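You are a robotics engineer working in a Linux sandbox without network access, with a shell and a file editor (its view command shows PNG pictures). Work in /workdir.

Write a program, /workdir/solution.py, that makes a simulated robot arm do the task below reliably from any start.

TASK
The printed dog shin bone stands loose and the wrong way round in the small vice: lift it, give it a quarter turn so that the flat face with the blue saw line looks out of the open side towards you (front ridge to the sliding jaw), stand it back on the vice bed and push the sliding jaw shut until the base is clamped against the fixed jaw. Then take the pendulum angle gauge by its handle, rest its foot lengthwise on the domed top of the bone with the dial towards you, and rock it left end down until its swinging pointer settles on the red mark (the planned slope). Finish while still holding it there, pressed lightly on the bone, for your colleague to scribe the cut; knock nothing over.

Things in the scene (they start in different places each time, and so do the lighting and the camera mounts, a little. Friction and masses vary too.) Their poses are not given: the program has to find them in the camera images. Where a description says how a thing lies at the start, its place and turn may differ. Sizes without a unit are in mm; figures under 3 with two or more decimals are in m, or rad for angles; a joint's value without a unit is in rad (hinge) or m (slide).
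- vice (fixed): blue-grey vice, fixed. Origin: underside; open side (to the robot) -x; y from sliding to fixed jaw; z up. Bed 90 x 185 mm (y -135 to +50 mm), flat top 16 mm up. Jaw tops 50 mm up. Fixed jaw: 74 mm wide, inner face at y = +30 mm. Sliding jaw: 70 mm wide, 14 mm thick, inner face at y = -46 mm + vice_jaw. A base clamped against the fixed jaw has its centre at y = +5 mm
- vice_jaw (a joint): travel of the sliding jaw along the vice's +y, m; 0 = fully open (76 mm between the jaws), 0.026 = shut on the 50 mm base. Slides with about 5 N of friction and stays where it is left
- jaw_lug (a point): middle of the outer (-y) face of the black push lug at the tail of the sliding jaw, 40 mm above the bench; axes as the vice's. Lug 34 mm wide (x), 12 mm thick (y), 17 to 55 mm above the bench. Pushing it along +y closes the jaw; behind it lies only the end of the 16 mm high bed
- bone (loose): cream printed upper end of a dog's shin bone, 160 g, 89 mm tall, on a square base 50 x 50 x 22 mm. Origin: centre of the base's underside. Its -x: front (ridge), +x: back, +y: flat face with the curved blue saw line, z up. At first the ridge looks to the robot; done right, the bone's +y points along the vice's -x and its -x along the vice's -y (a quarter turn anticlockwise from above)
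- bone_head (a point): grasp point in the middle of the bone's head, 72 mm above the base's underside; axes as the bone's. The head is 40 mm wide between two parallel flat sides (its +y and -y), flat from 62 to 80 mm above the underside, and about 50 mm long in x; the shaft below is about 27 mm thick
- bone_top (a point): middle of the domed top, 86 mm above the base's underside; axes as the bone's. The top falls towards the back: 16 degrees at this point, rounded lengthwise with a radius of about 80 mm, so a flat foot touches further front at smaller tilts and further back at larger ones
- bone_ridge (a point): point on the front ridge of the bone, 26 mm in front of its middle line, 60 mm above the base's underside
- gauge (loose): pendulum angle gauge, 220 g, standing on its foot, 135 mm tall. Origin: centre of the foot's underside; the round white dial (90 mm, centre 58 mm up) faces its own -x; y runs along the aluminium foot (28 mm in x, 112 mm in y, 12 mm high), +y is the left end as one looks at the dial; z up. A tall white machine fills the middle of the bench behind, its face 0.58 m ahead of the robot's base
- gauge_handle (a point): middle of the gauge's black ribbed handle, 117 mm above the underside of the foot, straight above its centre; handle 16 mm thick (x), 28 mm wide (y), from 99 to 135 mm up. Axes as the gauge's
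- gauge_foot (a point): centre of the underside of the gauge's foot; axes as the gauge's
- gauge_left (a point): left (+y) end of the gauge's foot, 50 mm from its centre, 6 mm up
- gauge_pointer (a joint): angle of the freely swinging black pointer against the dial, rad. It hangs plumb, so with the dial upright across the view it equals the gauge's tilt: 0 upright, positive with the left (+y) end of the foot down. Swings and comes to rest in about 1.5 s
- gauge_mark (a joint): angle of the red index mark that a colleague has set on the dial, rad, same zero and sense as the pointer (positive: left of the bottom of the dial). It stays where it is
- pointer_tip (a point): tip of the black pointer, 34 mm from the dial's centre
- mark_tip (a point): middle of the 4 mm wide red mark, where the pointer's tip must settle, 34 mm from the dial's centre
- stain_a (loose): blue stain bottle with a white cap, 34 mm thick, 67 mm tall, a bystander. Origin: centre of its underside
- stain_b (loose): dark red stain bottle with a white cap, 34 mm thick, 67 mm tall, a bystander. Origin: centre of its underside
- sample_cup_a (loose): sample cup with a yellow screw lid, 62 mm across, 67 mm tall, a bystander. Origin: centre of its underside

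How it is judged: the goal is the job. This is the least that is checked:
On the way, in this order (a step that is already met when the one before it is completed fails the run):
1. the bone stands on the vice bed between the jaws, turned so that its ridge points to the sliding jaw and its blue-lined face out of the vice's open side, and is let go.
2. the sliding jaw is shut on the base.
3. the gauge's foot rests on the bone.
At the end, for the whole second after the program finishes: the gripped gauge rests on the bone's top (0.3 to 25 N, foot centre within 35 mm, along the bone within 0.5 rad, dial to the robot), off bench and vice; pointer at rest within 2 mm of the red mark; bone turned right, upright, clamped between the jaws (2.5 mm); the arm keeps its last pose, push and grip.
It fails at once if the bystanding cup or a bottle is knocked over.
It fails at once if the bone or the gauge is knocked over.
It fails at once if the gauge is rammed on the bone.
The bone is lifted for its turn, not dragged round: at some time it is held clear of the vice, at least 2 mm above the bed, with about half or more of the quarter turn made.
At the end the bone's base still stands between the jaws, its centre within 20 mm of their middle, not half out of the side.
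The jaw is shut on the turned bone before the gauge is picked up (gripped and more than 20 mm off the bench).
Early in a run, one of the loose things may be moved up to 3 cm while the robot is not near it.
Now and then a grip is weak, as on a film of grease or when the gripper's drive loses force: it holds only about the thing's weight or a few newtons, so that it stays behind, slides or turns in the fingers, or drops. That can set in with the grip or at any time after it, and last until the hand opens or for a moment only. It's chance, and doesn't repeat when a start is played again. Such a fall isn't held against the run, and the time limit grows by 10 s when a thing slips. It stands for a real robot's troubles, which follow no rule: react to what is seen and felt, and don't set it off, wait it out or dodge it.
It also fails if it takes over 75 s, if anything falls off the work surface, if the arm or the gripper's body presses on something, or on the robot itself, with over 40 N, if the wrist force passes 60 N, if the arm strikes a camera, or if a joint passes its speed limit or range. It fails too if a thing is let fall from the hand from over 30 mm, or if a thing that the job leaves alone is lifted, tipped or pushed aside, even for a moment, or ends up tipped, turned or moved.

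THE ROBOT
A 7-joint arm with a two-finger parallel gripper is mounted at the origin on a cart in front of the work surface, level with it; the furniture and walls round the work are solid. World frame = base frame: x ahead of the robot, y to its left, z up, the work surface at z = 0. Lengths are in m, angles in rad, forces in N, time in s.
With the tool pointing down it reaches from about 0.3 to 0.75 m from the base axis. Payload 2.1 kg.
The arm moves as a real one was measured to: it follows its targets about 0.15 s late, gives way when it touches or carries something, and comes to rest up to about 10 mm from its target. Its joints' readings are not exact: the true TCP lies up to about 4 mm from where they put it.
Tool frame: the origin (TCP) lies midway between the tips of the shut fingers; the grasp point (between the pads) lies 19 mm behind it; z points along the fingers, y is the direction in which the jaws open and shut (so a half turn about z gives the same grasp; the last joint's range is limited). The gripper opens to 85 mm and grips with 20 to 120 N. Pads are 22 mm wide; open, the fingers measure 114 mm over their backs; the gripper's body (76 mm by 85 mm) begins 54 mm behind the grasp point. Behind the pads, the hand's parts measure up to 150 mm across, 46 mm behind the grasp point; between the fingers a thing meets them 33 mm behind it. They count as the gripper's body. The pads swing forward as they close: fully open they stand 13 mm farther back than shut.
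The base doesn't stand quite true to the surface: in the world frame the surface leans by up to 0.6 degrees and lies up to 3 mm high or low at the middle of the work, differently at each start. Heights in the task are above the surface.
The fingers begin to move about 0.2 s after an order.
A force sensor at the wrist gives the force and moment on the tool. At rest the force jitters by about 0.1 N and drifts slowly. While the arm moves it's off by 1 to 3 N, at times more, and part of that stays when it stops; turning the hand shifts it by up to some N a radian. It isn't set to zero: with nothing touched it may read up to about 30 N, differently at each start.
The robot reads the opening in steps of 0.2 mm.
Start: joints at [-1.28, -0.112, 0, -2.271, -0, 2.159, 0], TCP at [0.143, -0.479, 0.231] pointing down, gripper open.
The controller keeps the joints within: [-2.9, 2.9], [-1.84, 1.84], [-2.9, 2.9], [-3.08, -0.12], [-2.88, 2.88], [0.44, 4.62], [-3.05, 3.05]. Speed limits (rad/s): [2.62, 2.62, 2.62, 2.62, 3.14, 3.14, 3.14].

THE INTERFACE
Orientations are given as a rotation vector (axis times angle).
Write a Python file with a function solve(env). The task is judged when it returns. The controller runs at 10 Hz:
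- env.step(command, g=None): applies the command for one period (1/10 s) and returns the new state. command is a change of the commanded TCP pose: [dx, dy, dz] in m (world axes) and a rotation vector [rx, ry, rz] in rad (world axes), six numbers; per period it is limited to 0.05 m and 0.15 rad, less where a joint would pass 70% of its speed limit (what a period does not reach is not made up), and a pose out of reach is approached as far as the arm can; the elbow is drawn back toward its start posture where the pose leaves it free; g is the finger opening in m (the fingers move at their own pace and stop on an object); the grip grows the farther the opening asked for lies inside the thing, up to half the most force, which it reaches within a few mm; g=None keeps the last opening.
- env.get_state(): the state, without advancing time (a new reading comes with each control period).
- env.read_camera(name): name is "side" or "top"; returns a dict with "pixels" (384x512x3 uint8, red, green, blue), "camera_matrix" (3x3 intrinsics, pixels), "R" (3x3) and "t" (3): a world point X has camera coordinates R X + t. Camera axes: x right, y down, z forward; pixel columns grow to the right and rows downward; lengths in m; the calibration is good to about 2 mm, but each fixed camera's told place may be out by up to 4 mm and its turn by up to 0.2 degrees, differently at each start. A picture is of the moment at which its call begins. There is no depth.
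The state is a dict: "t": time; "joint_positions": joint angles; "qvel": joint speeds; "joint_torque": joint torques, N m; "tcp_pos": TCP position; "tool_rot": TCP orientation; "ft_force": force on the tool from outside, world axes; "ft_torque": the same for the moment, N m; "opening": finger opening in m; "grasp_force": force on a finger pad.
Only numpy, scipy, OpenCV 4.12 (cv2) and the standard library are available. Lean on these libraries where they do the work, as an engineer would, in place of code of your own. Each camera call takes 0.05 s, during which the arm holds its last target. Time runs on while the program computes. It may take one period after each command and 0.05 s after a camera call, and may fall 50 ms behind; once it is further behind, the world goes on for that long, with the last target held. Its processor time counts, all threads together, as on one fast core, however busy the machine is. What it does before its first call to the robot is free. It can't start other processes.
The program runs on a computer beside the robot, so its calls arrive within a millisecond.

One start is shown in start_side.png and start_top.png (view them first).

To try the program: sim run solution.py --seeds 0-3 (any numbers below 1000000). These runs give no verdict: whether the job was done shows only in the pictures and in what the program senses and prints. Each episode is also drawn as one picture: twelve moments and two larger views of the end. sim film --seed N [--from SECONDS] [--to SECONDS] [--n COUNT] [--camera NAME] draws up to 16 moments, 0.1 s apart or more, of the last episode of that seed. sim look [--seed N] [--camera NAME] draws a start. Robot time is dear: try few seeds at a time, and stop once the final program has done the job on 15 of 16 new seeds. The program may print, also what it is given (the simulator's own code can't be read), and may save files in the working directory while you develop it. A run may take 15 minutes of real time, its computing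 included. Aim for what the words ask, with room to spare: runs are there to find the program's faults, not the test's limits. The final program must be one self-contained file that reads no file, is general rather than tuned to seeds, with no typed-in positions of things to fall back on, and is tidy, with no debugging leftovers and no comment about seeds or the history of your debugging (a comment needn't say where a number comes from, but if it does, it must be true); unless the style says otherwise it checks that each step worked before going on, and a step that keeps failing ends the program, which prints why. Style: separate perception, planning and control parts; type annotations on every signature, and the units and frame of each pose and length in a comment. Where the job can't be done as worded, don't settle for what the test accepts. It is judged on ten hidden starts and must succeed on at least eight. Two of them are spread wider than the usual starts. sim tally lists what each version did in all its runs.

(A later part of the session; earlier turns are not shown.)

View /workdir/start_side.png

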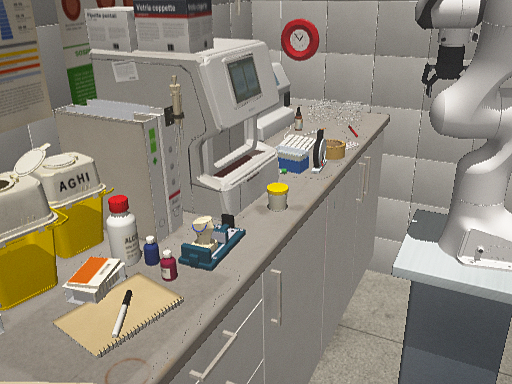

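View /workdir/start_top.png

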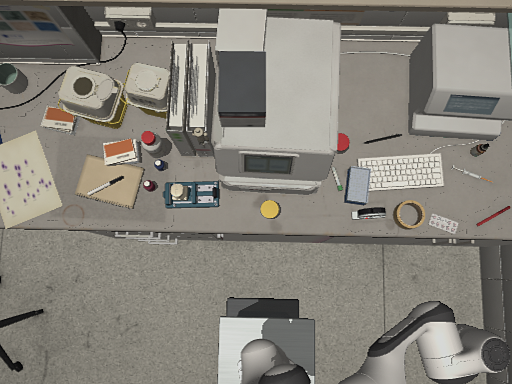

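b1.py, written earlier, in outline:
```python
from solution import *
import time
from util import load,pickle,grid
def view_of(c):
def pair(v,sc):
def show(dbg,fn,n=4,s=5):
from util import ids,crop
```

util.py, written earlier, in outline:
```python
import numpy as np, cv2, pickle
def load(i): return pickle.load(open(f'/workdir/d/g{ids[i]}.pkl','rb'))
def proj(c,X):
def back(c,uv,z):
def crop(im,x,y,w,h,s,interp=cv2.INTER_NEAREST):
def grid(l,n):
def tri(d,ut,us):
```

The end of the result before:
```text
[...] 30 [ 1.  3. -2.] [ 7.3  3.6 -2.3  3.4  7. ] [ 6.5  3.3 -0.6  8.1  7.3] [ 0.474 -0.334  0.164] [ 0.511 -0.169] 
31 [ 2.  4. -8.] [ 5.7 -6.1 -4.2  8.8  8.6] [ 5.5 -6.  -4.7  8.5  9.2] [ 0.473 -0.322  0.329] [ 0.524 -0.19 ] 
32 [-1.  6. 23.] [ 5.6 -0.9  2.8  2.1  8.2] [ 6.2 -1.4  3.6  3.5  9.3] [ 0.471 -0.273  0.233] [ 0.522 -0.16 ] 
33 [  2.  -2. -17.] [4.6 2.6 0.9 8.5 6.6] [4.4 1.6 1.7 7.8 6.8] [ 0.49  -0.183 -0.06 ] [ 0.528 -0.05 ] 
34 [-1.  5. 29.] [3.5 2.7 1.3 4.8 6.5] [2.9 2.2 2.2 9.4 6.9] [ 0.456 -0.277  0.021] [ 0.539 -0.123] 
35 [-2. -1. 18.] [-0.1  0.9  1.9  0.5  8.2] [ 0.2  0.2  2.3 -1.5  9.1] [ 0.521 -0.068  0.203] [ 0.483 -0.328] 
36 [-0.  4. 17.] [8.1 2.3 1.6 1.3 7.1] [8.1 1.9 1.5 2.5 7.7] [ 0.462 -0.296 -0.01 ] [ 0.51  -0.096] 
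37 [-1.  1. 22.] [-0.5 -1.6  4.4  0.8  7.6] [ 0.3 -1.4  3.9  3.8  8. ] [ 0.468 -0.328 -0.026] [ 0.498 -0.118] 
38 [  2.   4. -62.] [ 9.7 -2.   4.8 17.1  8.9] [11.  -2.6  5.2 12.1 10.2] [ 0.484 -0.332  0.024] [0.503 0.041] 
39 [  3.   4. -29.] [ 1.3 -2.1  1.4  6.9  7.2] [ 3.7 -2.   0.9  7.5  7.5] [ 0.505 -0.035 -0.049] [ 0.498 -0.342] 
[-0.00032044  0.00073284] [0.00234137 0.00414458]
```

```bash
cd /workdir; cat > b5.py <<'E'
from b1 import *
from multiprocessing import Pool
def w(i):
    d=load(i);top,side=view_of(d['top']),view_of(d['side']);g=spot_gauge(side,top);o=[]
    U=lambda p:upright(p[0],p[1],0,p[2])
    for f in(lambda p:gauge_scene(U(p),top.eye,0,.2),lambda p:gauge_scene(U(p),top.eye,0,.2)[::2],lambda p:[(GAUGE,U(p))],lambda p:[(GAUGE,U(p)),(MARK[1:],U(p)@pose((0,0,.058),(.2,0,0)))]):
        o.append(fit([top],f,g,(.003,.003,.06),(100,100,30,5))[0])
    m=np.median(o,0);b=fit([side],lambda p:gauge_scene(upright(p[0],m[1],p[1],p[2]),side.eye,0,.2),(m[0],0,m[2]),(.003,.003,.06),(100,100,30,5))[0]
    return [[x[0]-b[0],x[1]-m[1],x[2]-b[2]] for x in o+[g]]
with Pool(4) as p:R=np.array(p.map(w,range(40)))*1e3
print(R.mean(0).round(1),R.std(0).round(1),np.abs(R).max(0).round(1),sep='\n')
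E
OMP_NUM_THREADS=1 python3 b5.py; sim run dev.py --seeds 9,6,21,23
```

```text
[[  0.3  -0.  -13.4]
 [  0.3  -0.  -13.9]
 [ -0.1  -0.  -18.9]
 [ -0.    0.  -18.8]
 [  0.9   3.   35.9]]
[[ 3.7  0.1 37.8]
 [ 3.7  0.1 37.6]
 [ 3.8  0.3 36.3]
 [ 3.8  0.1 37.1]
 [ 3.7  3.7 96.8]]
[[  9.5   0.3 221.8]
 [  9.3   0.3 221.6]
 [  9.3   1.4 218.1]
 [  9.6   0.4 223.7]
 [  7.3  10.1 241.3]]
seed 9: ran (60.55 s, 2.05 s of it while the program computed)
  peaks (forces smoothed over 0.04 s; joint_speed as a share of its limit): {'wrist_N': 16.78, 'joint_speed': 0.7}
  printed:
    [ 8.8 s] no hold on the bone: it left the fingers
    [11.4 s] jaw 1.2 mm; bone at (-5.0, 6.6) mm in the vice, turned 0.08 rad (misfit 8.4)
    [21.9 s] bone lowered to 0.7 mm from the planned height
    [24.6 s] jaw 0.9 mm; bone at (1.2, -2.2) mm in the vice, turned 1.59 rad (misfit 8.7)
    [24.6 s] hand-eye correction [-0.6 -3.9] mm
    [32.4 s] stop True at [-2.3 -2.8 37. ]
    [35.6 s] jaw 25.9 mm; bone at (0.3, 6.9) mm in the vice, turned 1.65 rad (misfit 8.7)
    [46.5 s] mark 0.178 pointer -0.011 shift [-3.6  0.  -3.2] tilt 0.001 total 0.180
    [47.8 s] mark 0.013 pointer -0.116 shift [-1.3  0.  -2. ] tilt 0.062 total 0.075
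    [50.9 s] touch at -0.1
    [54.4 s] mark -0.049 pointer -0.056 shift [-2.3  0.  -1.4] tilt 0.177 total 0.128
    [54.4 s] load [-0.3  0.6  6.7]
    close-up:
    [59.1 s] mark -0.010 pointer -0.026 shift [-5.9  0.  -0.8] tilt 0.176 total 0.166
    [59.1 s] done: the gauge is held on the bone with its pointer on the mark
    id 693022
    weak [[7.992, 0.04, 6.414], [8.092, 0.04, 5.845], [8.192, 0.04, 5.826], [8.292, 0.04, 5.312], [8.392, 0.04, 5.043], [8.492, 0.04, 4.516]] 8
seed 6: ran (49.58 s, 1.32 s of it while the program computed)
  peaks (forces smoothed over 0.04 s; joint_speed as a share of its limit): {'wrist_N': 17.9, 'joint_speed': 0.56}
  printed:
    [12.9 s] bone lowered to -1.5 mm from the planned height
    [15.8 s] jaw -0.0 mm; bone at (0.4, -9.7) mm in the vice, turned 1.57 rad (misfit 7.0)
    [15.8 s] hand-eye correction [0.4 2.2] mm
    [23.7 s] stop True at [ 0.4 -3.9 33.7]
    [27.1 s] jaw 24.7 mm; bone at (-0.2, 5.0) mm in the vice, turned 1.62 rad (misfit 6.9)
    [36.1 s] mark 0.202 pointer -0.005 shift [-1.1  0.  -1.2] tilt 0.003 total 0.206
    [37.6 s] mark 0.085 pointer 0.003 shift [-3.   0.  -0.7] tilt 0.105 total 0.189
    [39.8 s] touch at -0.4
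    [43.3 s] mark -0.019 pointer 0.016 shift [-3.3  0.  -1.6] tilt 0.212 total 0.194
    [43.3 s] load [-0.4  1.4  4. ]
    close-up:
    [48.2 s] mark -0.028 pointer -0.010 shift [-3.6  0.  -1.2] tilt 0.223 total 0.195
    [48.2 s] done: the gauge is held on the bone with its pointer on the mark
    id 378553
    weak [] 0
seed 21: ran (48.73 s, 1.38 s of it while the program computed)
  peaks (forces smoothed over 0.04 s; joint_speed as a share of its limit): {'wrist_N': 18.22, 'joint_speed': 0.61}
  printed:
    [13.2 s] bone lowered to -0.9 mm from the planned height
    [15.9 s] jaw 3.5 mm; bone at (-3.1, 0.1) mm in the vice, turned 1.61 rad (misfit 7.5)
    [15.9 s] hand-eye correction [ 3.  -1.2] mm
    [23.7 s] stop True at [-1.1 -6.4 34.9]
    [27.0 s] jaw 24.5 mm; bone at (-2.8, 4.7) mm in the vice, turned 1.62 rad (misfit 7.6)
    [35.4 s] mark 0.210 pointer 0.009 shift [-1.1  0.  -0.7] tilt -0.003 total 0.206
    [36.7 s] mark 0.071 pointer -0.033 shift [-2.1  0.  -0.9] tilt 0.106 total 0.177
    [39.0 s] touch at -2.7
    [42.5 s] mark -0.028 pointer -0.031 shift [-2.3  0.  -1.2] tilt 0.214 total 0.186
    [42.5 s] load [-0.3  1.1  3.9]
    close-up:
    [47.3 s] mark -0.028 pointer -0.017 shift [-2.   0.   1.3] tilt 0.217 total 0.188
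    [47.3 s] done: the gauge is held on the bone with its pointer on the mark
    id 366290
    weak [] 0
seed 23: ran (66.27 s, 1.32 s of it while the program computed)
  peaks (forces smoothed over 0.04 s; joint_speed as a share of its limit): {'wrist_N': 18.7, 'joint_speed': 0.71}
  printed:
    [13.7 s] bone lowered to -0.5 mm from the planned height
    [16.5 s] jaw 4.0 mm; bone at (-0.9, -6.8) mm in the vice, turned 1.64 rad (misfit 7.1)
    [16.5 s] hand-eye correction [0.8 0.8] mm
    [24.1 s] stop True at [-1.8 -0.7 36.3]
    [27.3 s] jaw 25.0 mm; bone at (-1.5, 7.0) mm in the vice, turned 1.72 rad (misfit 7.4)
    [34.2 s] no hold on the gauge: it left the fingers
    [37.1 s] jaw 25.9 mm; bone at (-1.4, 6.9) mm in the vice, turned 1.74 rad (misfit 7.3)
    [47.2 s] mark 0.236 pointer 0.035 shift [-5.5  0.   0.8] tilt -0.001 total 0.235
    [48.5 s] mark 0.050 pointer -0.058 shift [-3.4  0.   1. ] tilt 0.148 total 0.197
    [51.2 s] touch at 1.8
    [54.7 s] mark -0.114 pointer -0.086 shift [-2.1  0.  -0.4] tilt 0.252 total 0.138
    [54.7 s] load [0.1 1.5 3.4]
    [57.2 s] mark -0.044 pointer -0.012 shift [-2.6  0.   0.9] tilt 0.227 total 0.183
    [57.2 s] load [1.  0.2 3.4]
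    [60.1 s] mark 0.004 pointer -0.017 shift [-3.2  0.   1.2] tilt 0.201 total 0.205
    [60.1 s] load [-0.2  0.1  5.5]
    close-up:
    [64.8 s] mark 0.028 pointer 0.002 shift [-5.1  0.   3.1] tilt 0.193 total 0.221
    [64.8 s] done: the gauge is held on the bone with its pointer on the mark
    id 231216
    weak [[33.858, 0.028, 28.662], [33.958, 0.028, 23.423]] 2
seed 6 drawn, picture: /workdir/pics/film_53_6.png
seed 9 drawn, picture: /workdir/pics/film_53_9.png
seed 21 drawn, picture: /workdir/pics/film_53_21.png
seed 23 drawn, picture: /workdir/pics/film_53_23.png
4 run
```

```bash
cd /workdir; cat > w.py <<'E'
import sys
from util import *
np.set_printoptions(suppress=True,linewidth=200)
a=int(sys.argv[1]);log,pics=pickle.load(open(f'd/r{ids[a] if a<40 else a}.pkl','rb'))
for c,g,s in log:
    if float(sys.argv[2])<=s['t']<=float(sys.argv[3]):print('%.1f'%s['t'],g,(s['tcp_pos']*1e3).round(1),'F',s['ft_force'].round(1),'T',s['ft_torque'].round(2),'open %.1f gf %.1f'%(s['opening']*1e3,s['grasp_force']))
E
python3 w.py 9 7.2 9.2; python3 w.py 23 31.8 34.5; cat > b6.py <<'E'
from b1 import *
L=[]
for i in(9,23):
    log,V,s,sh=run(i)
    for n,st,v in V[-6:] if i==23 else V[-4:]:
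        q=v.project(st['tcp_pos']+(0,0,-.055));L.append(crop(v.pixels,q[0]-32,q[1]-50,64,100,6,cv2.INTER_CUBIC))
cv2.imwrite('z.png',grid(L,5))
E
python3 b6.py; sim film --seed 23 --from 33 --to 35.2 --n 12 --camera side
```

View /workdir/z.png

```text
7.3 0.05407200000000001 [519.2 315.9  70.1] F [-5.5 -1.2 -7.2] T [-0.06 -0.11  0.09] open 72.1 gf 0.0
7.4 0.045072000000000015 [519.2 316.   70. ] F [-5.7 -1.2 -7. ] T [-0.07 -0.11  0.09] open 63.2 gf 0.0
7.5 0.03607200000000002 [519.2 316.   69.9] F [-5.6 -1.2 -7.1] T [-0.07 -0.1   0.1 ] open 54.1 gf 0.0
7.6 0.0 [519.4 315.8  69.8] F [-5.7 -1.2 -7.3] T [-0.07 -0.09  0.09] open 45.2 gf 0.0
7.7 0.0 [519.9 316.2  70.6] F [-5.5 -1.2 -7.6] T [-0.12 -0.08  0.08] open 39.0 gf 60.5
7.8 0.0 [519.3 316.1  70. ] F [-5.4 -0.8 -4.7] T [-0.14 -0.03  0.08] open 39.0 gf 60.9
7.9 0.0 [519.3 316.1  70. ] F [-5.8 -1.1 -4. ] T [-0.23  0.04  0.09] open 39.0 gf 61.0
8.0 0.0 [519.3 315.9  69.9] F [-5.5 -0.9 -6.4] T [-0.11 -0.08  0.08] open 39.8 gf 6.4
8.1 None [519.3 315.9  69.8] F [-5.4 -1.1 -6.5] T [-0.12 -0.11  0.08] open 40.0 gf 5.8
8.2 None [519.3 316.   69.8] F [-5.5 -1.1 -6.5] T [-0.14 -0.1   0.09] open 40.0 gf 5.8
8.3 None [519.5 316.   70.1] F [-5.7 -1.5 -7.7] T [-0.17 -0.06  0.09] open 40.0 gf 5.3
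8.4 None [520.5 316.5  72.8] F [-6.1 -1.3 -8.6] T [-0.19 -0.06  0.09] open 40.0 gf 5.0
8.5 None [522.8 317.8  79.1] F [-6.1 -1.5 -7.4] T [-0.19 -0.06  0.09] open 40.0 gf 4.5
8.6 None [525.4 319.3  88. ] F [-6.2 -0.8 -6.9] T [-0.28 -0.09  0.09] open 39.8 gf 5.5
8.7 None [525.5 319.   97.1] F [-5.5 -1.9 -6. ] T [-0.59 -0.12  0.09] open 38.1 gf 1.9
8.8 None [523.9 317.9 105.4] F [-5.7 -0.5 -6.3] T [-0.08 -0.08  0.08] open 22.2 gf 0.0
8.9 0.072 [521.3 316.9 111.5] F [-4.2 -0.4 -6.3] T [-0.08 -0.07  0.07] open 6.0 gf 0.0
9.0 0.072 [518.8 315.9 113.9] F [-5.2 -0.8 -7. ] T [-0.08 -0.07  0.09] open 0.0 gf 0.0
9.1 0.072 [517.5 315.1 113.4] F [-6.1 -1.1 -7.1] T [-0.07 -0.08  0.09] open 13.3 gf 0.0
9.2 0.072 [517.3 314.8 113.2] F [-5.6 -0.9 -6.5] T [-0.07 -0.09  0.08] open 28.2 gf 0.0
31.9 None [544.6  11.7 104.6] F [-18.1   9.8  -1.5] T [-0.4   0.36  0.34] open 70.1 gf 0.0
32.0 None [544.6  12.2 104.5] F [-17.9   9.7  -1.3] T [-0.39  0.36  0.35] open 70.1 gf 0.0
32.1 None [544.7  12.6 104.5] F [-18.3   9.8  -1.5] T [-0.41  0.35  0.35] open 70.1 gf 0.0
32.2 None [544.9  13.2 104.9] F [-17.9  10.2  -1.3] T [-0.4   0.36  0.35] open 70.1 gf 0.0
32.3 None [544.9  13.6 105.9] F [-18.4  10.3  -1.7] T [-0.41  0.34  0.35] open 70.1 gf 0.0
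32.4 None [544.   13.9 107. ] F [-18.   10.   -1.1] T [-0.4   0.35  0.35] open 70.1 gf 0.0
32.5 None [542.7  14.1 108. ] F [-18.2  10.5  -1.1] T [-0.41  0.36  0.34] open 70.1 gf 0.0
32.6 0.06105599999999999 [541.3  14.3 108.9] F [-18.3   9.9  -1.6] T [-0.41  0.36  0.36] open 70.1 gf 0.0
32.7 0.05205599999999999 [540.2  14.4 109.4] F [-18.8   9.7  -1. ] T [-0.4   0.37  0.37] open 70.1 gf 0.0
32.8 0.04305599999999999 [539.6  14.6 109.7] F [-18.3   9.9  -1.2] T [-0.42  0.36  0.35] open 61.2 gf 0.0
32.9 0.03405599999999999 [539.5  14.7 109.7] F [-18.2   9.7  -1.4] T [-0.41  0.36  0.36] open 52.1 gf 0.0
33.0 0.025055999999999988 [539.5  14.7 109.7] F [-18.3   9.7  -1.4] T [-0.41  0.35  0.36] open 43.2 gf 0.0
33.1 0.0 [539.6  14.7 109.7] F [-18.4   9.7  -1.4] T [-0.41  0.37  0.35] open 34.1 gf 0.0
33.2 0.0 [540.4  14.3 110.9] F [-18.    9.6  -3.3] T [-0.49  0.5   0.35] open 27.2 gf 58.3
33.3 0.0 [539.7  14.5 110.4] F [-17.8   9.9  -1.4] T [-0.61  0.28  0.31] open 27.2 gf 59.0
33.4 0.0 [539.7  14.5 110.4] F [-18.1  10.3  -0.7] T [-0.49  0.29  0.34] open 27.2 gf 59.0
33.5 0.0 [539.8  14.5 110.5] F [-17.9  10.2  -0.7] T [-0.53  0.32  0.33] open 27.2 gf 59.0
33.6 None [539.8  14.5 110.5] F [-18.1   9.9  -1.3] T [-0.6   0.37  0.31] open 27.2 gf 59.0
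33.7 None [539.9  14.2 110.7] F [-18.1  10.2  -4.1] T [-0.54  0.59  0.33] open 27.2 gf 58.4
33.8 None [540.8  13.2 112.8] F [-17.9   9.9  -4.7] T [-0.53  0.63  0.35] open 27.2 gf 52.3
33.9 None [543.2  11.8 118.9] F [-18.2   9.6  -4.6] T [-0.53  0.63  0.33] open 27.6 gf 28.7
34.0 None [546.8  10.9 130. ] F [-17.4  10.1  -4.3] T [-0.54  0.55  0.32] open 27.6 gf 23.4
34.1 None [549.   11.9 144.7] F [-18.   10.3  -1.3] T [-0.41  0.34  0.32] open 23.9 gf 0.0
34.2 None [548.9  13.3 160.8] F [-18.4  11.   -2. ] T [-0.38  0.37  0.33] open 7.7 gf 0.0
34.3 0.07 [546.6  14.3 174.5] F [-18.1  10.5   0.3] T [-0.38  0.34  0.34] open 0.0 gf 0.0
34.4 0.07 [542.6  14.5 181.4] F [-17.9   9.8   0.5] T [-0.37  0.36  0.34] open 0.0 gf 0.0
34.5 0.07 [539.   14.1 180.5] F [-17.3   9.   -1.1] T [-0.43  0.38  0.33] open 13.3 gf 0.0
picture: /workdir/pics/part_1_23.png
```

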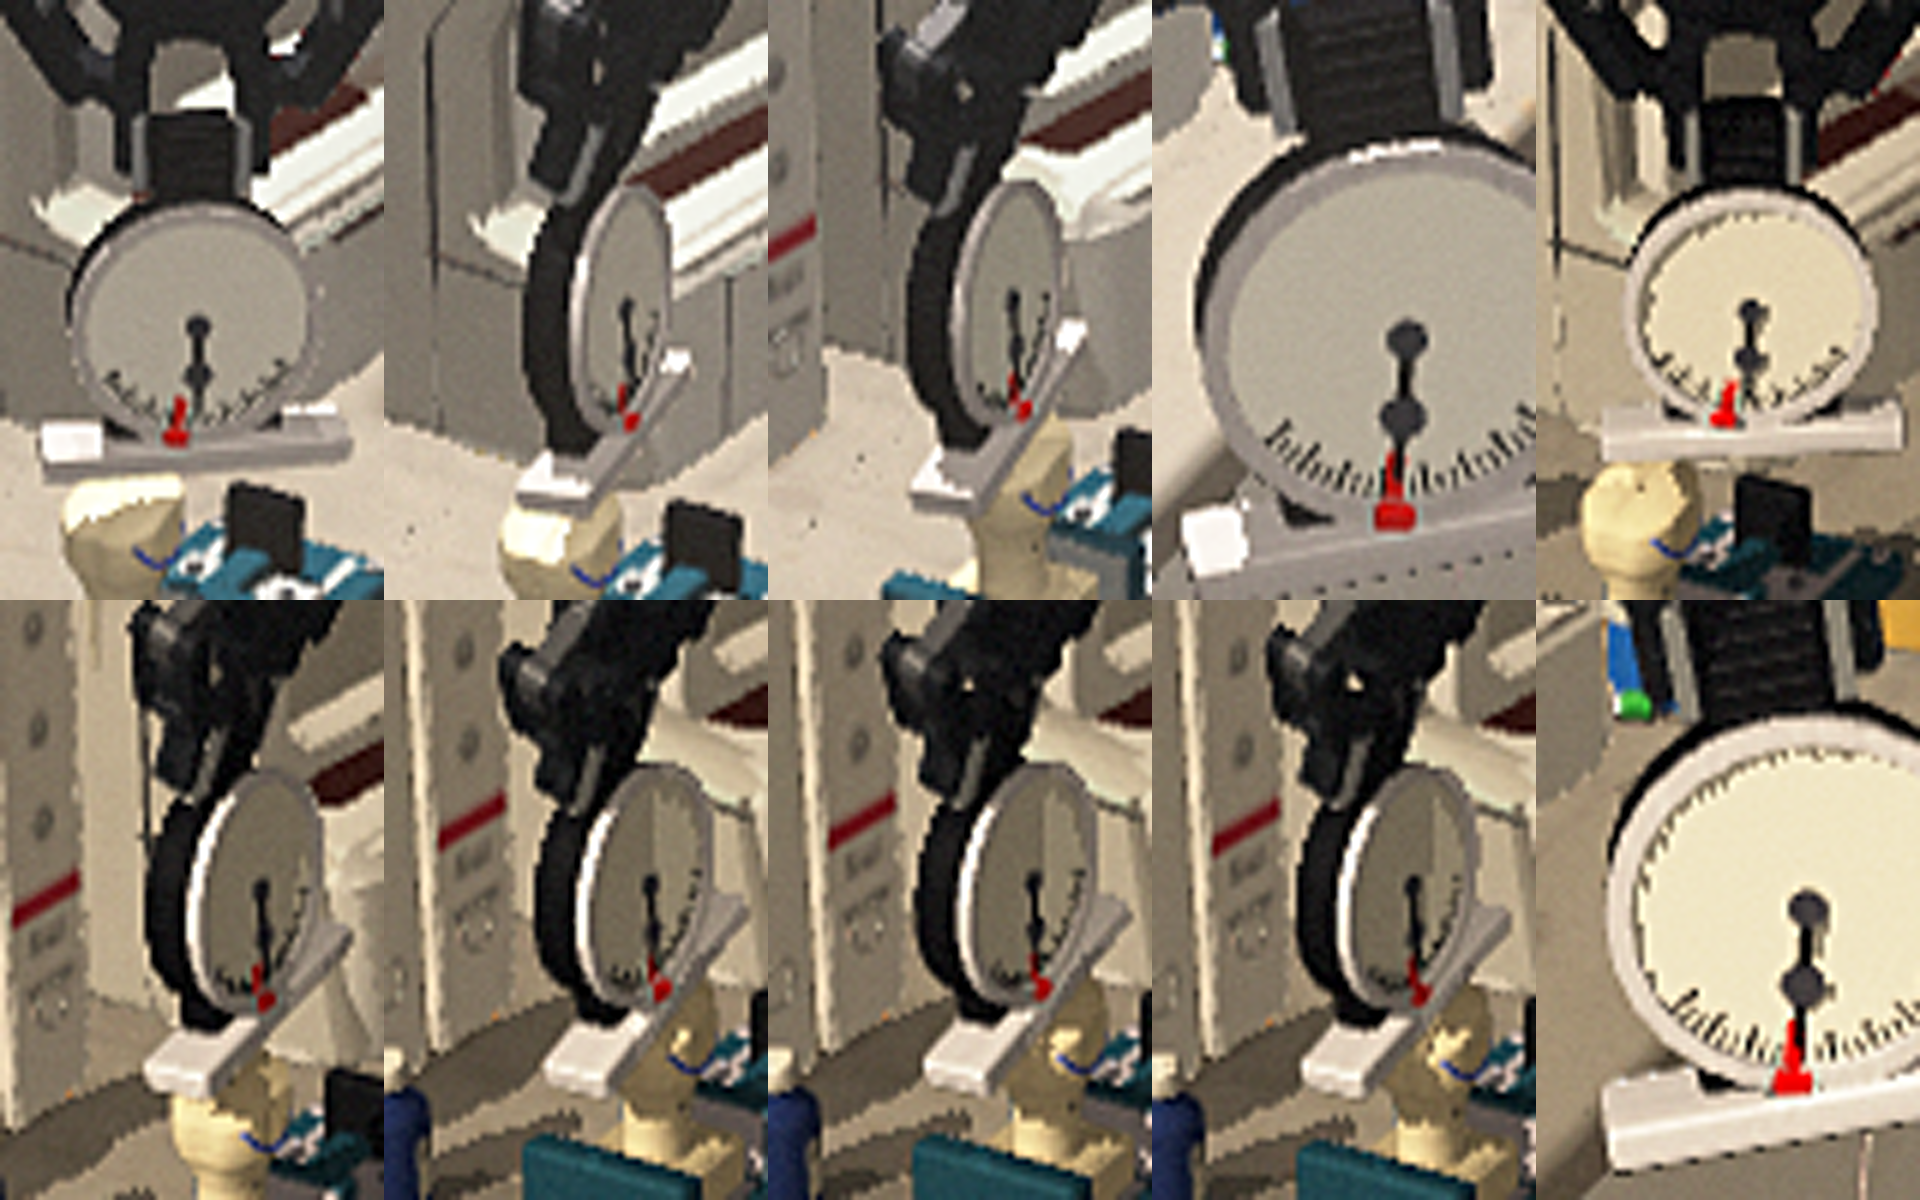

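```bash
cd /workdir; cat > fr.py <<'E'
from b1 import *
DH=[(0,.333,0),(0,0,-1),(0,.316,1),(.0825,0,1),(-.0825,.384,-1),(0,0,1),(.088,0,1)]
def jac(q,p):
    T=np.eye(4);C=[]
    for (a,d,al),t in zip(DH,q):
        T=T@pose((a,0,0),(al*np.pi/2,0,0))@pose((0,0,d),(0,0,t));C.append(np.r_[np.cross(T[:3,2],p-T[:3,3]),T[:3,2]])
    return np.array(C).T
W=np.array([1,1,1,.2,.2,.2]);DATA=[]
for i in(6,21,2,38,9):
    log,pics=pickle.load(open(f'd/r{ids[i]}.pkl','rb'));s0=pics[0][1];C=pose(s0['tcp_pos'],s0['tool_rot']);Cs=[];X=[];J=[];ok=[]
    for c,g,s in log:
        R=pose(rotvec=c[3:])[:3,:3]@C[:3,:3];C=pose(C[:3,3]+c[:3]);C[:3,:3]=R;Cs.append(C);X.append(pose(s['tcp_pos'],s['tool_rot']));J.append(jac(s['joint_positions'],s['tcp_pos']))
    F=np.array([l[2]['ft_force'] for l in log]);t=np.array([l[2]['t'] for l in log])
    ok=(np.linalg.norm(F-np.median(F,0),axis=1)<4)&(t<t[-1]-10)
    for k in np.flatnonzero(np.diff(t)>.11):ok[k:k+4]=False
    DATA.append((Cs,X,J,ok,np.array([l[2]['joint_positions'] for l in log]),np.array([l[2]['qvel'] for l in log])))
for mode,v0 in [('vel',.003),('vel',.01),('vel',.03),('dahl',.0003),('dahl',.001),('dahl',.003),('dahl',.006)]:
    A=[];B=[];slow=[]
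    for Cs,X,J,ok,Q,QD in DATA:
        z=np.zeros(7)
        for k in range(3,len(Cs)):
            dq=Q[k]-Q[k-1]
            z=np.tanh(QD[k]/v0) if mode=='vel' else np.sign(dq)+(z-np.sign(dq))*np.exp(-np.abs(dq)/v0)
            if not ok[k]:continue
            e=difference(Cs[k],X[k]);d=[difference(Cs[k-j],Cs[k-j-1]) for j in range(3)]
            A.append(np.c_[J[k]*z,np.array(d).T]*W[:,None]);B.append(e*W);slow.append(np.linalg.norm(d[1][:3])<.012)
    A=np.array(A);B=np.array(B);slow=np.array(slow);x=np.linalg.lstsq(A.reshape(-1,10),B.ravel(),rcond=None)[0];r=(B-A@x)[slow]
    print(mode,v0,x.round(4),(r.std(0)*1e3).round(1),((B-A[...,7:]@x[7:])[slow].std(0)*1e3).round(1))
E
python3 fr.py
```

```text
vel 0.003 [-0.0055  0.0043 -0.0062  0.0026  0.0084  0.0188  0.0152  0.9098  0.7535  0.0279] [3.6 5.3 2.9 1.9 1.9 6.3] [4.6 5.4 2.9 2.3 2.8 6.6]
vel 0.01 [-0.0056  0.0053 -0.0065  0.0034  0.0092  0.0206  0.016   0.9116  0.7452  0.028 ] [3.4 5.2 2.8 1.8 1.8 6.2] [4.6 5.4 2.9 2.3 2.8 6.6]
vel 0.03 [-0.0057  0.0062 -0.0069  0.0042  0.0101  0.0222  0.0171  0.9154  0.7329  0.0324] [3.4 5.1 2.7 1.9 1.9 6.2] [4.6 5.4 2.9 2.3 2.8 6.6]
dahl 0.0003 [-0.0052  0.0028 -0.006   0.0017  0.0082  0.0167  0.0145  0.9114  0.7433  0.0435] [3.8 5.3 3.  1.7 1.7 6.3] [4.6 5.4 2.9 2.3 2.8 6.6]
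dahl 0.001 [-0.0051  0.0026 -0.006   0.0015  0.008   0.0162  0.0143  0.9167  0.7327  0.0504] [3.9 5.3 3.  1.7 1.7 6.3] [4.6 5.4 2.9 2.3 2.8 6.6]
dahl 0.003 [-0.0053  0.0024 -0.0062  0.0014  0.0077  0.0159  0.0142  0.9247  0.7153  0.0639] [4.  5.3 3.  1.8 1.8 6.3] [4.6 5.4 2.8 2.3 2.8 6.6]
dahl 0.006 [-0.0055  0.002  -0.0066  0.0012  0.0075  0.0157  0.0142  0.9309  0.7017  0.0774] [4.  5.3 3.  1.8 1.8 6.3] [4.6 5.4 2.8 2.3 2.8 6.6]
```

```bash
cd /workdir; cat >> fr.py <<'E'
from util import plot
Cs,X,J,ok,Q,QD=DATA[0];E=np.array([difference(Cs[k],X[k])-.91*difference(Cs[k],Cs[k-1])-.75*difference(Cs[k-1],Cs[k-2]) for k in range(2,len(Cs))])
t=np.arange(len(E))*.1;EQ=np.array([np.linalg.solve(np.delete(j,2,1),e) for j,e in zip(J[2:],E)])
plot(t,[('e',E[:,:3]*1e3),('r',E[:,3:])]+[('q%d'%n,np.c_[EQ[:,i].clip(-.04,.04),.01*np.tanh(QD[2:,n]/.02)]) for i,n in enumerate((0,1,3,4,5,6))],'z.png',H=160)
print(Q[::40].round(2))
E
python3 fr.py | tail -13
```

View /workdir/z.png

```text
dahl 0.006 [-0.0055  0.002  -0.0066  0.0012  0.0075  0.0157  0.0142  0.9309  0.7017  0.0774] [4.  5.3 3.  1.8 1.8 6.3] [4.6 5.4 2.8 2.3 2.8 6.6]
[[-1.28 -0.11  0.   -2.27  0.    2.16 -0.  ]
 [ 0.01  0.11  0.34 -2.42 -0.15  2.68  0.32]
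 [ 0.26  0.09  0.09 -2.45 -0.05  2.71  0.03]
 [ 0.22  0.23  0.09 -2.31  0.25  2.55 -1.54]
 [ 0.41 -0.45  0.05 -2.43  0.01  2.   -1.15]
 [ 0.16  0.26 -0.06 -2.48  0.03  2.89 -1.55]
 [ 0.19  0.1  -0.04 -2.5  -0.04  2.77 -1.44]
 [-0.18  0.17 -0.22 -2.12  0.03  2.27 -0.33]
 [-0.33  0.13 -0.06 -2.1   0.02  2.23 -0.31]
 [ 0.22  0.04  0.2  -2.08 -0.12  2.07  0.39]
 [ 0.43  0.13  0.05 -2.03 -0.22  2.06  0.54]
 [ 0.92  0.31  0.26 -1.37  0.03  1.54  2.19]]
```

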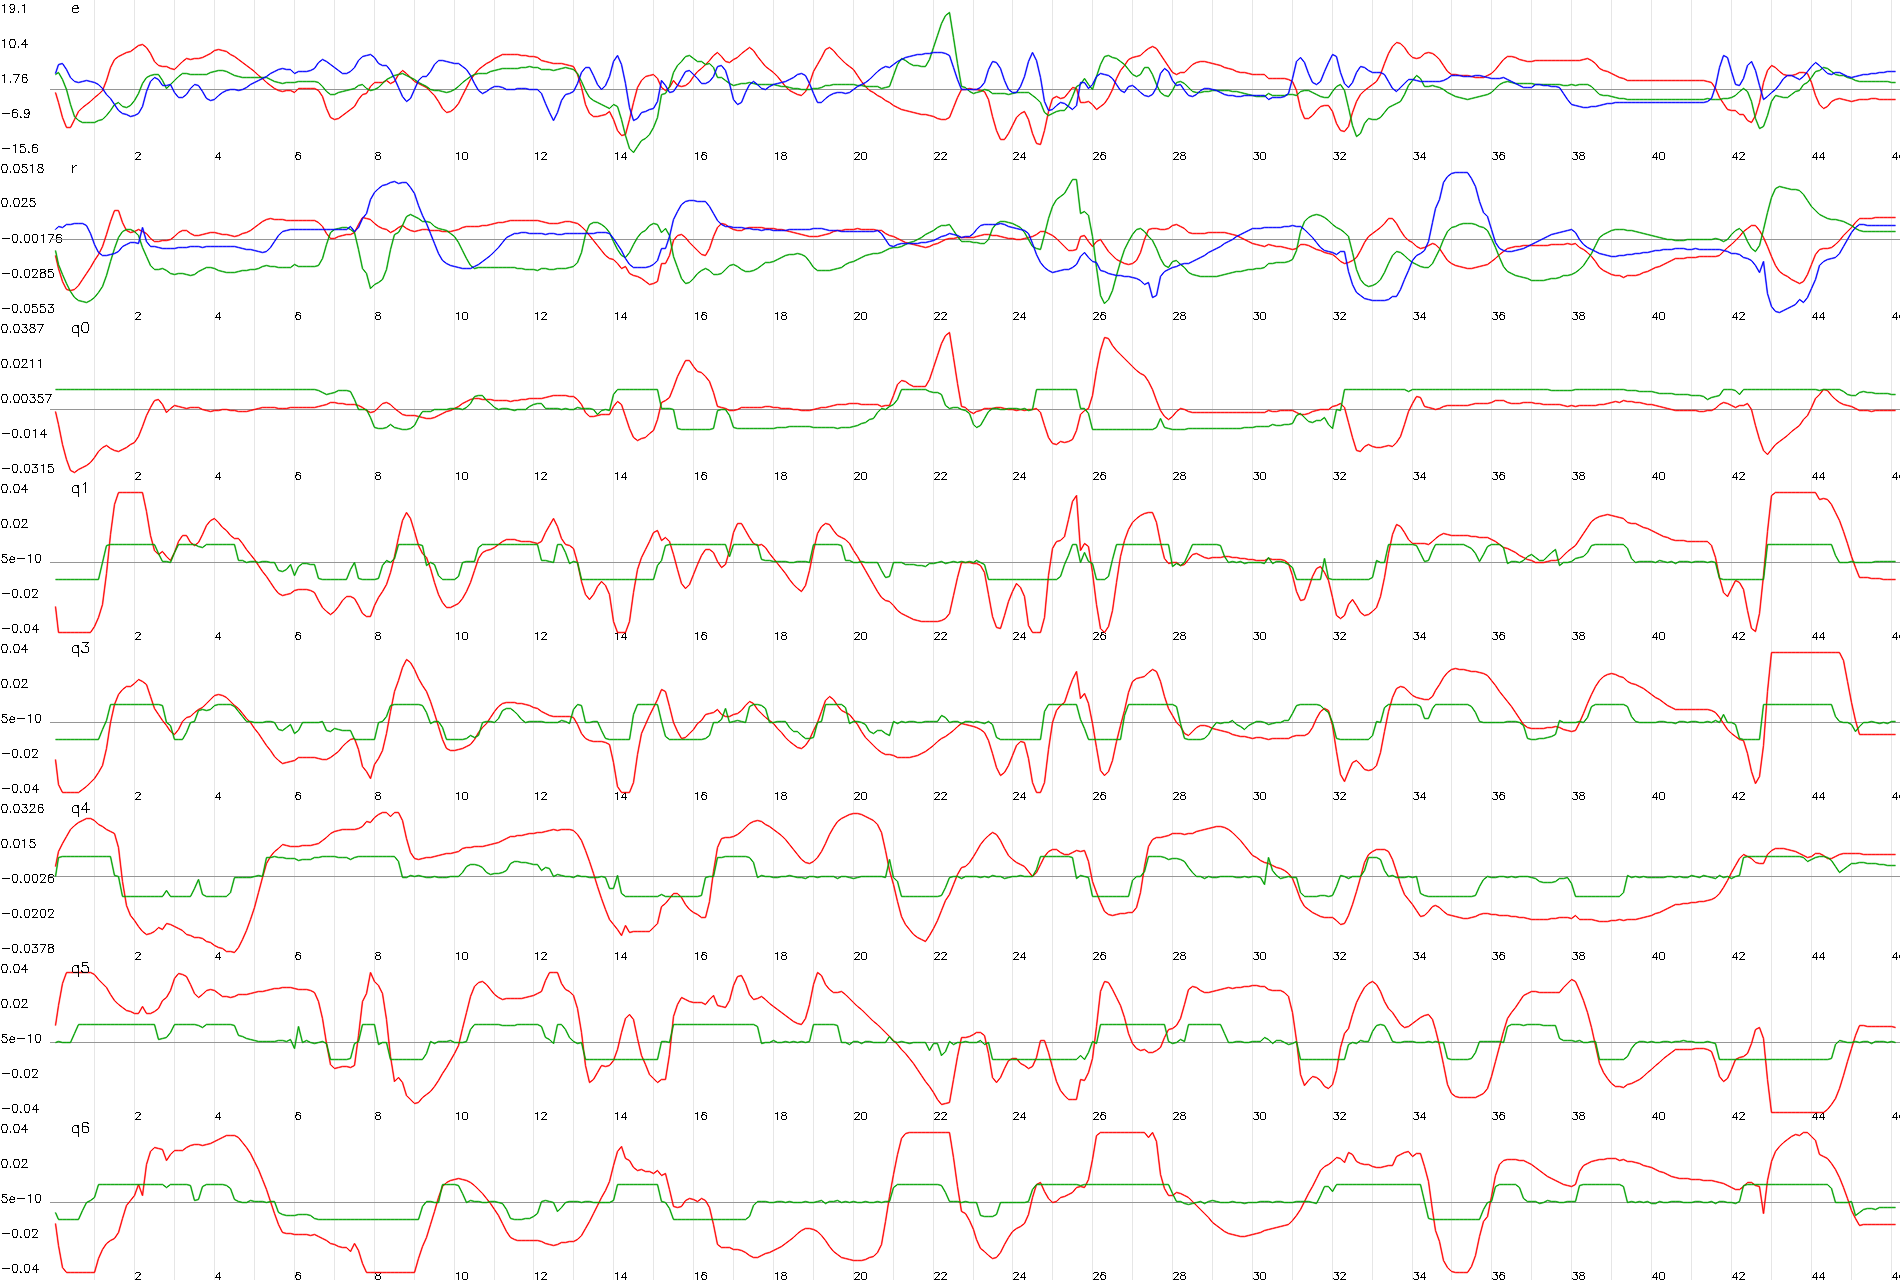

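```bash
cd /workdir; sed -i '/^from util import plot/,$d' fr.py; sed -i 's/np.c_\[J\[k\]\*z,np.array(d).T\]/np.c_[J[k]*z,J[k]*dq,np.array(d).T]/; s/reshape(-1,10)/reshape(-1,17)/; s/,((B-A.*$/)/' fr.py; sed -i 's/for i in(6,21,2,38,9)/for i in map(int,__import__("sys").argv[1:])/' fr.py; python3 fr.py 6; python3 fr.py 21 9 23;python3 fr.py 2 38
```

```text
vel 0.003 [-0.      0.0032  0.0003  0.0031  0.0117  0.0154  0.0128 -0.3009  0.0151 -0.3532 -0.0838 -0.1639  0.1001  0.1033  0.9665  0.6992  0.0905] [3.2 1.7 2.8 1.3 1.7 1.5]
vel 0.01 [-0.0004  0.0038  0.0001  0.0041  0.0129  0.0181  0.0144 -0.2611  0.0312 -0.322  -0.0843 -0.178   0.0624  0.1143  0.9578  0.6972  0.0718] [3.  1.8 2.9 1.3 1.6 1.4]
vel 0.03 [-0.0009  0.004  -0.      0.006   0.0132  0.0198  0.0151 -0.2698  0.0005 -0.3456 -0.1666 -0.216  -0.0038  0.0782  0.9377  0.7253  0.0908] [2.9 1.8 2.9 1.3 1.7 1.5]
dahl 0.0003 [ 0.0006  0.0023  0.0004  0.0027  0.01    0.0157  0.0118 -0.6777 -0.2852 -0.6354 -0.4074 -0.4051 -0.2395 -0.2021  0.9663  0.819   0.2972] [3.2 1.6 2.8 1.1 1.  1.4]
dahl 0.001 [ 0.0001  0.0024 -0.0002  0.0027  0.0087  0.0153  0.0103 -0.7321 -0.35   -0.6658 -0.4694 -0.4213 -0.2925 -0.2503  0.9634  0.8423  0.3394] [3.3 1.7 2.8 1.1 1.1 1.5]
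dahl 0.003 [-0.0004  0.0021 -0.0007  0.0024  0.0081  0.0151  0.0097 -0.7902 -0.4136 -0.7147 -0.53   -0.4703 -0.3554 -0.3171  0.9694  0.857   0.3902] [3.5 1.8 2.7 1.2 1.1 1.6]
dahl 0.006 [-0.0008  0.0017 -0.0011  0.0021  0.0079  0.015   0.0096 -0.8341 -0.4592 -0.7608 -0.5757 -0.5208 -0.4069 -0.3745  0.9723  0.8726  0.4299] [3.6 1.8 2.7 1.2 1.2 1.7]
vel 0.003 [ 0.0023  0.0027  0.0009  0.0028  0.0117  0.0169  0.0154 -0.5605 -0.1826 -0.6479 -0.2345 -0.261  -0.1314 -0.2128  1.025   0.6424  0.3221] [3.5 7.6 2.8 1.9 2.4 7.2]
vel 0.01 [ 0.0028  0.0038  0.0011  0.0036  0.0121  0.0192  0.0158 -0.5438 -0.1716 -0.6201 -0.2247 -0.2401 -0.1436 -0.1846  1.0176  0.6363  0.3047] [3.3 7.6 2.8 2.  2.4 7.2]
vel 0.03 [ 0.0037  0.0044  0.001   0.0047  0.0123  0.0204  0.0151 -0.5582 -0.1714 -0.6103 -0.2406 -0.2321 -0.1538 -0.1646  1.0189  0.6253  0.3052] [3.3 7.6 2.8 2.1 2.5 7.4]
dahl 0.0003 [ 0.0013  0.0017  0.0001  0.0018  0.0118  0.0148  0.0182 -0.6676 -0.3055 -0.774  -0.3555 -0.4001 -0.2369 -0.387   1.0124  0.7736  0.3478] [3.5 7.5 2.8 1.7 2.3 6.8]
dahl 0.001 [ 0.0011  0.0017 -0.0003  0.0022  0.0112  0.0141  0.0178 -0.7076 -0.3519 -0.8125 -0.4103 -0.4305 -0.2687 -0.431   1.0115  0.7935  0.3765] [3.6 7.6 2.8 1.8 2.3 6.7]
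dahl 0.003 [ 0.001   0.0019 -0.0005  0.0026  0.011   0.0141  0.0176 -0.7592 -0.4094 -0.8599 -0.4748 -0.4758 -0.3221 -0.4831  1.0073  0.8192  0.4091] [3.7 7.6 2.8 1.8 2.3 6.7]
dahl 0.006 [ 0.0011  0.0018 -0.0006  0.0027  0.0111  0.0142  0.0173 -0.797  -0.4431 -0.892  -0.511  -0.5102 -0.3575 -0.5136  1.0088  0.832   0.4299] [3.7 7.6 2.8 1.8 2.4 6.7]
vel 0.003 [ 0.0007  0.0029 -0.0035  0.003   0.0062  0.0143  0.0067 -0.4626  0.0218 -0.2168 -0.052  -0.0356  0.1068  0.0395  0.996   0.6859  0.1377] [3.4 2.3 2.9 1.7 2.  6.2]
vel 0.01 [ 0.0008  0.0038 -0.0036  0.0039  0.0076  0.0158  0.007  -0.4314  0.0389 -0.1776 -0.0396 -0.0316  0.1156  0.0712  0.9831  0.6842  0.1178] [3.2 2.3 2.8 1.6 1.9 6.2]
vel 0.03 [ 0.0012  0.0048 -0.0037  0.0053  0.0101  0.0173  0.0074 -0.419   0.0445 -0.1509 -0.0511 -0.0566  0.1121  0.0898  0.9708  0.6725  0.1172] [3.1 2.2 2.7 1.6 1.9 6.2]
dahl 0.0003 [ 0.      0.0013 -0.0038  0.0022  0.0084  0.0119  0.0117 -0.5569 -0.0708 -0.3375 -0.1512 -0.2096  0.0263 -0.1409  0.9867  0.7329  0.2203] [3.4 2.5 2.9 1.5 1.7 6.2]
dahl 0.001 [-0.0001  0.0009 -0.0039  0.0021  0.0095  0.0114  0.0142 -0.5904 -0.1027 -0.3743 -0.1859 -0.2724 -0.0031 -0.2092  0.9887  0.7382  0.2521] [3.4 2.5 2.9 1.5 1.7 6.1]
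dahl 0.003 [-0.0005  0.0005 -0.0043  0.0021  0.0099  0.011   0.0158 -0.6285 -0.1474 -0.416  -0.2393 -0.3414 -0.0491 -0.2824  0.9884  0.7483  0.2945] [3.4 2.6 3.  1.6 1.7 6.1]
dahl 0.006 [-0.001   0.0002 -0.0048  0.0022  0.0099  0.0108  0.0165 -0.6541 -0.1841 -0.4453 -0.2873 -0.3927 -0.0882 -0.337   0.9845  0.7587  0.3309] [3.5 2.6 3.  1.6 1.8 6.1]
```

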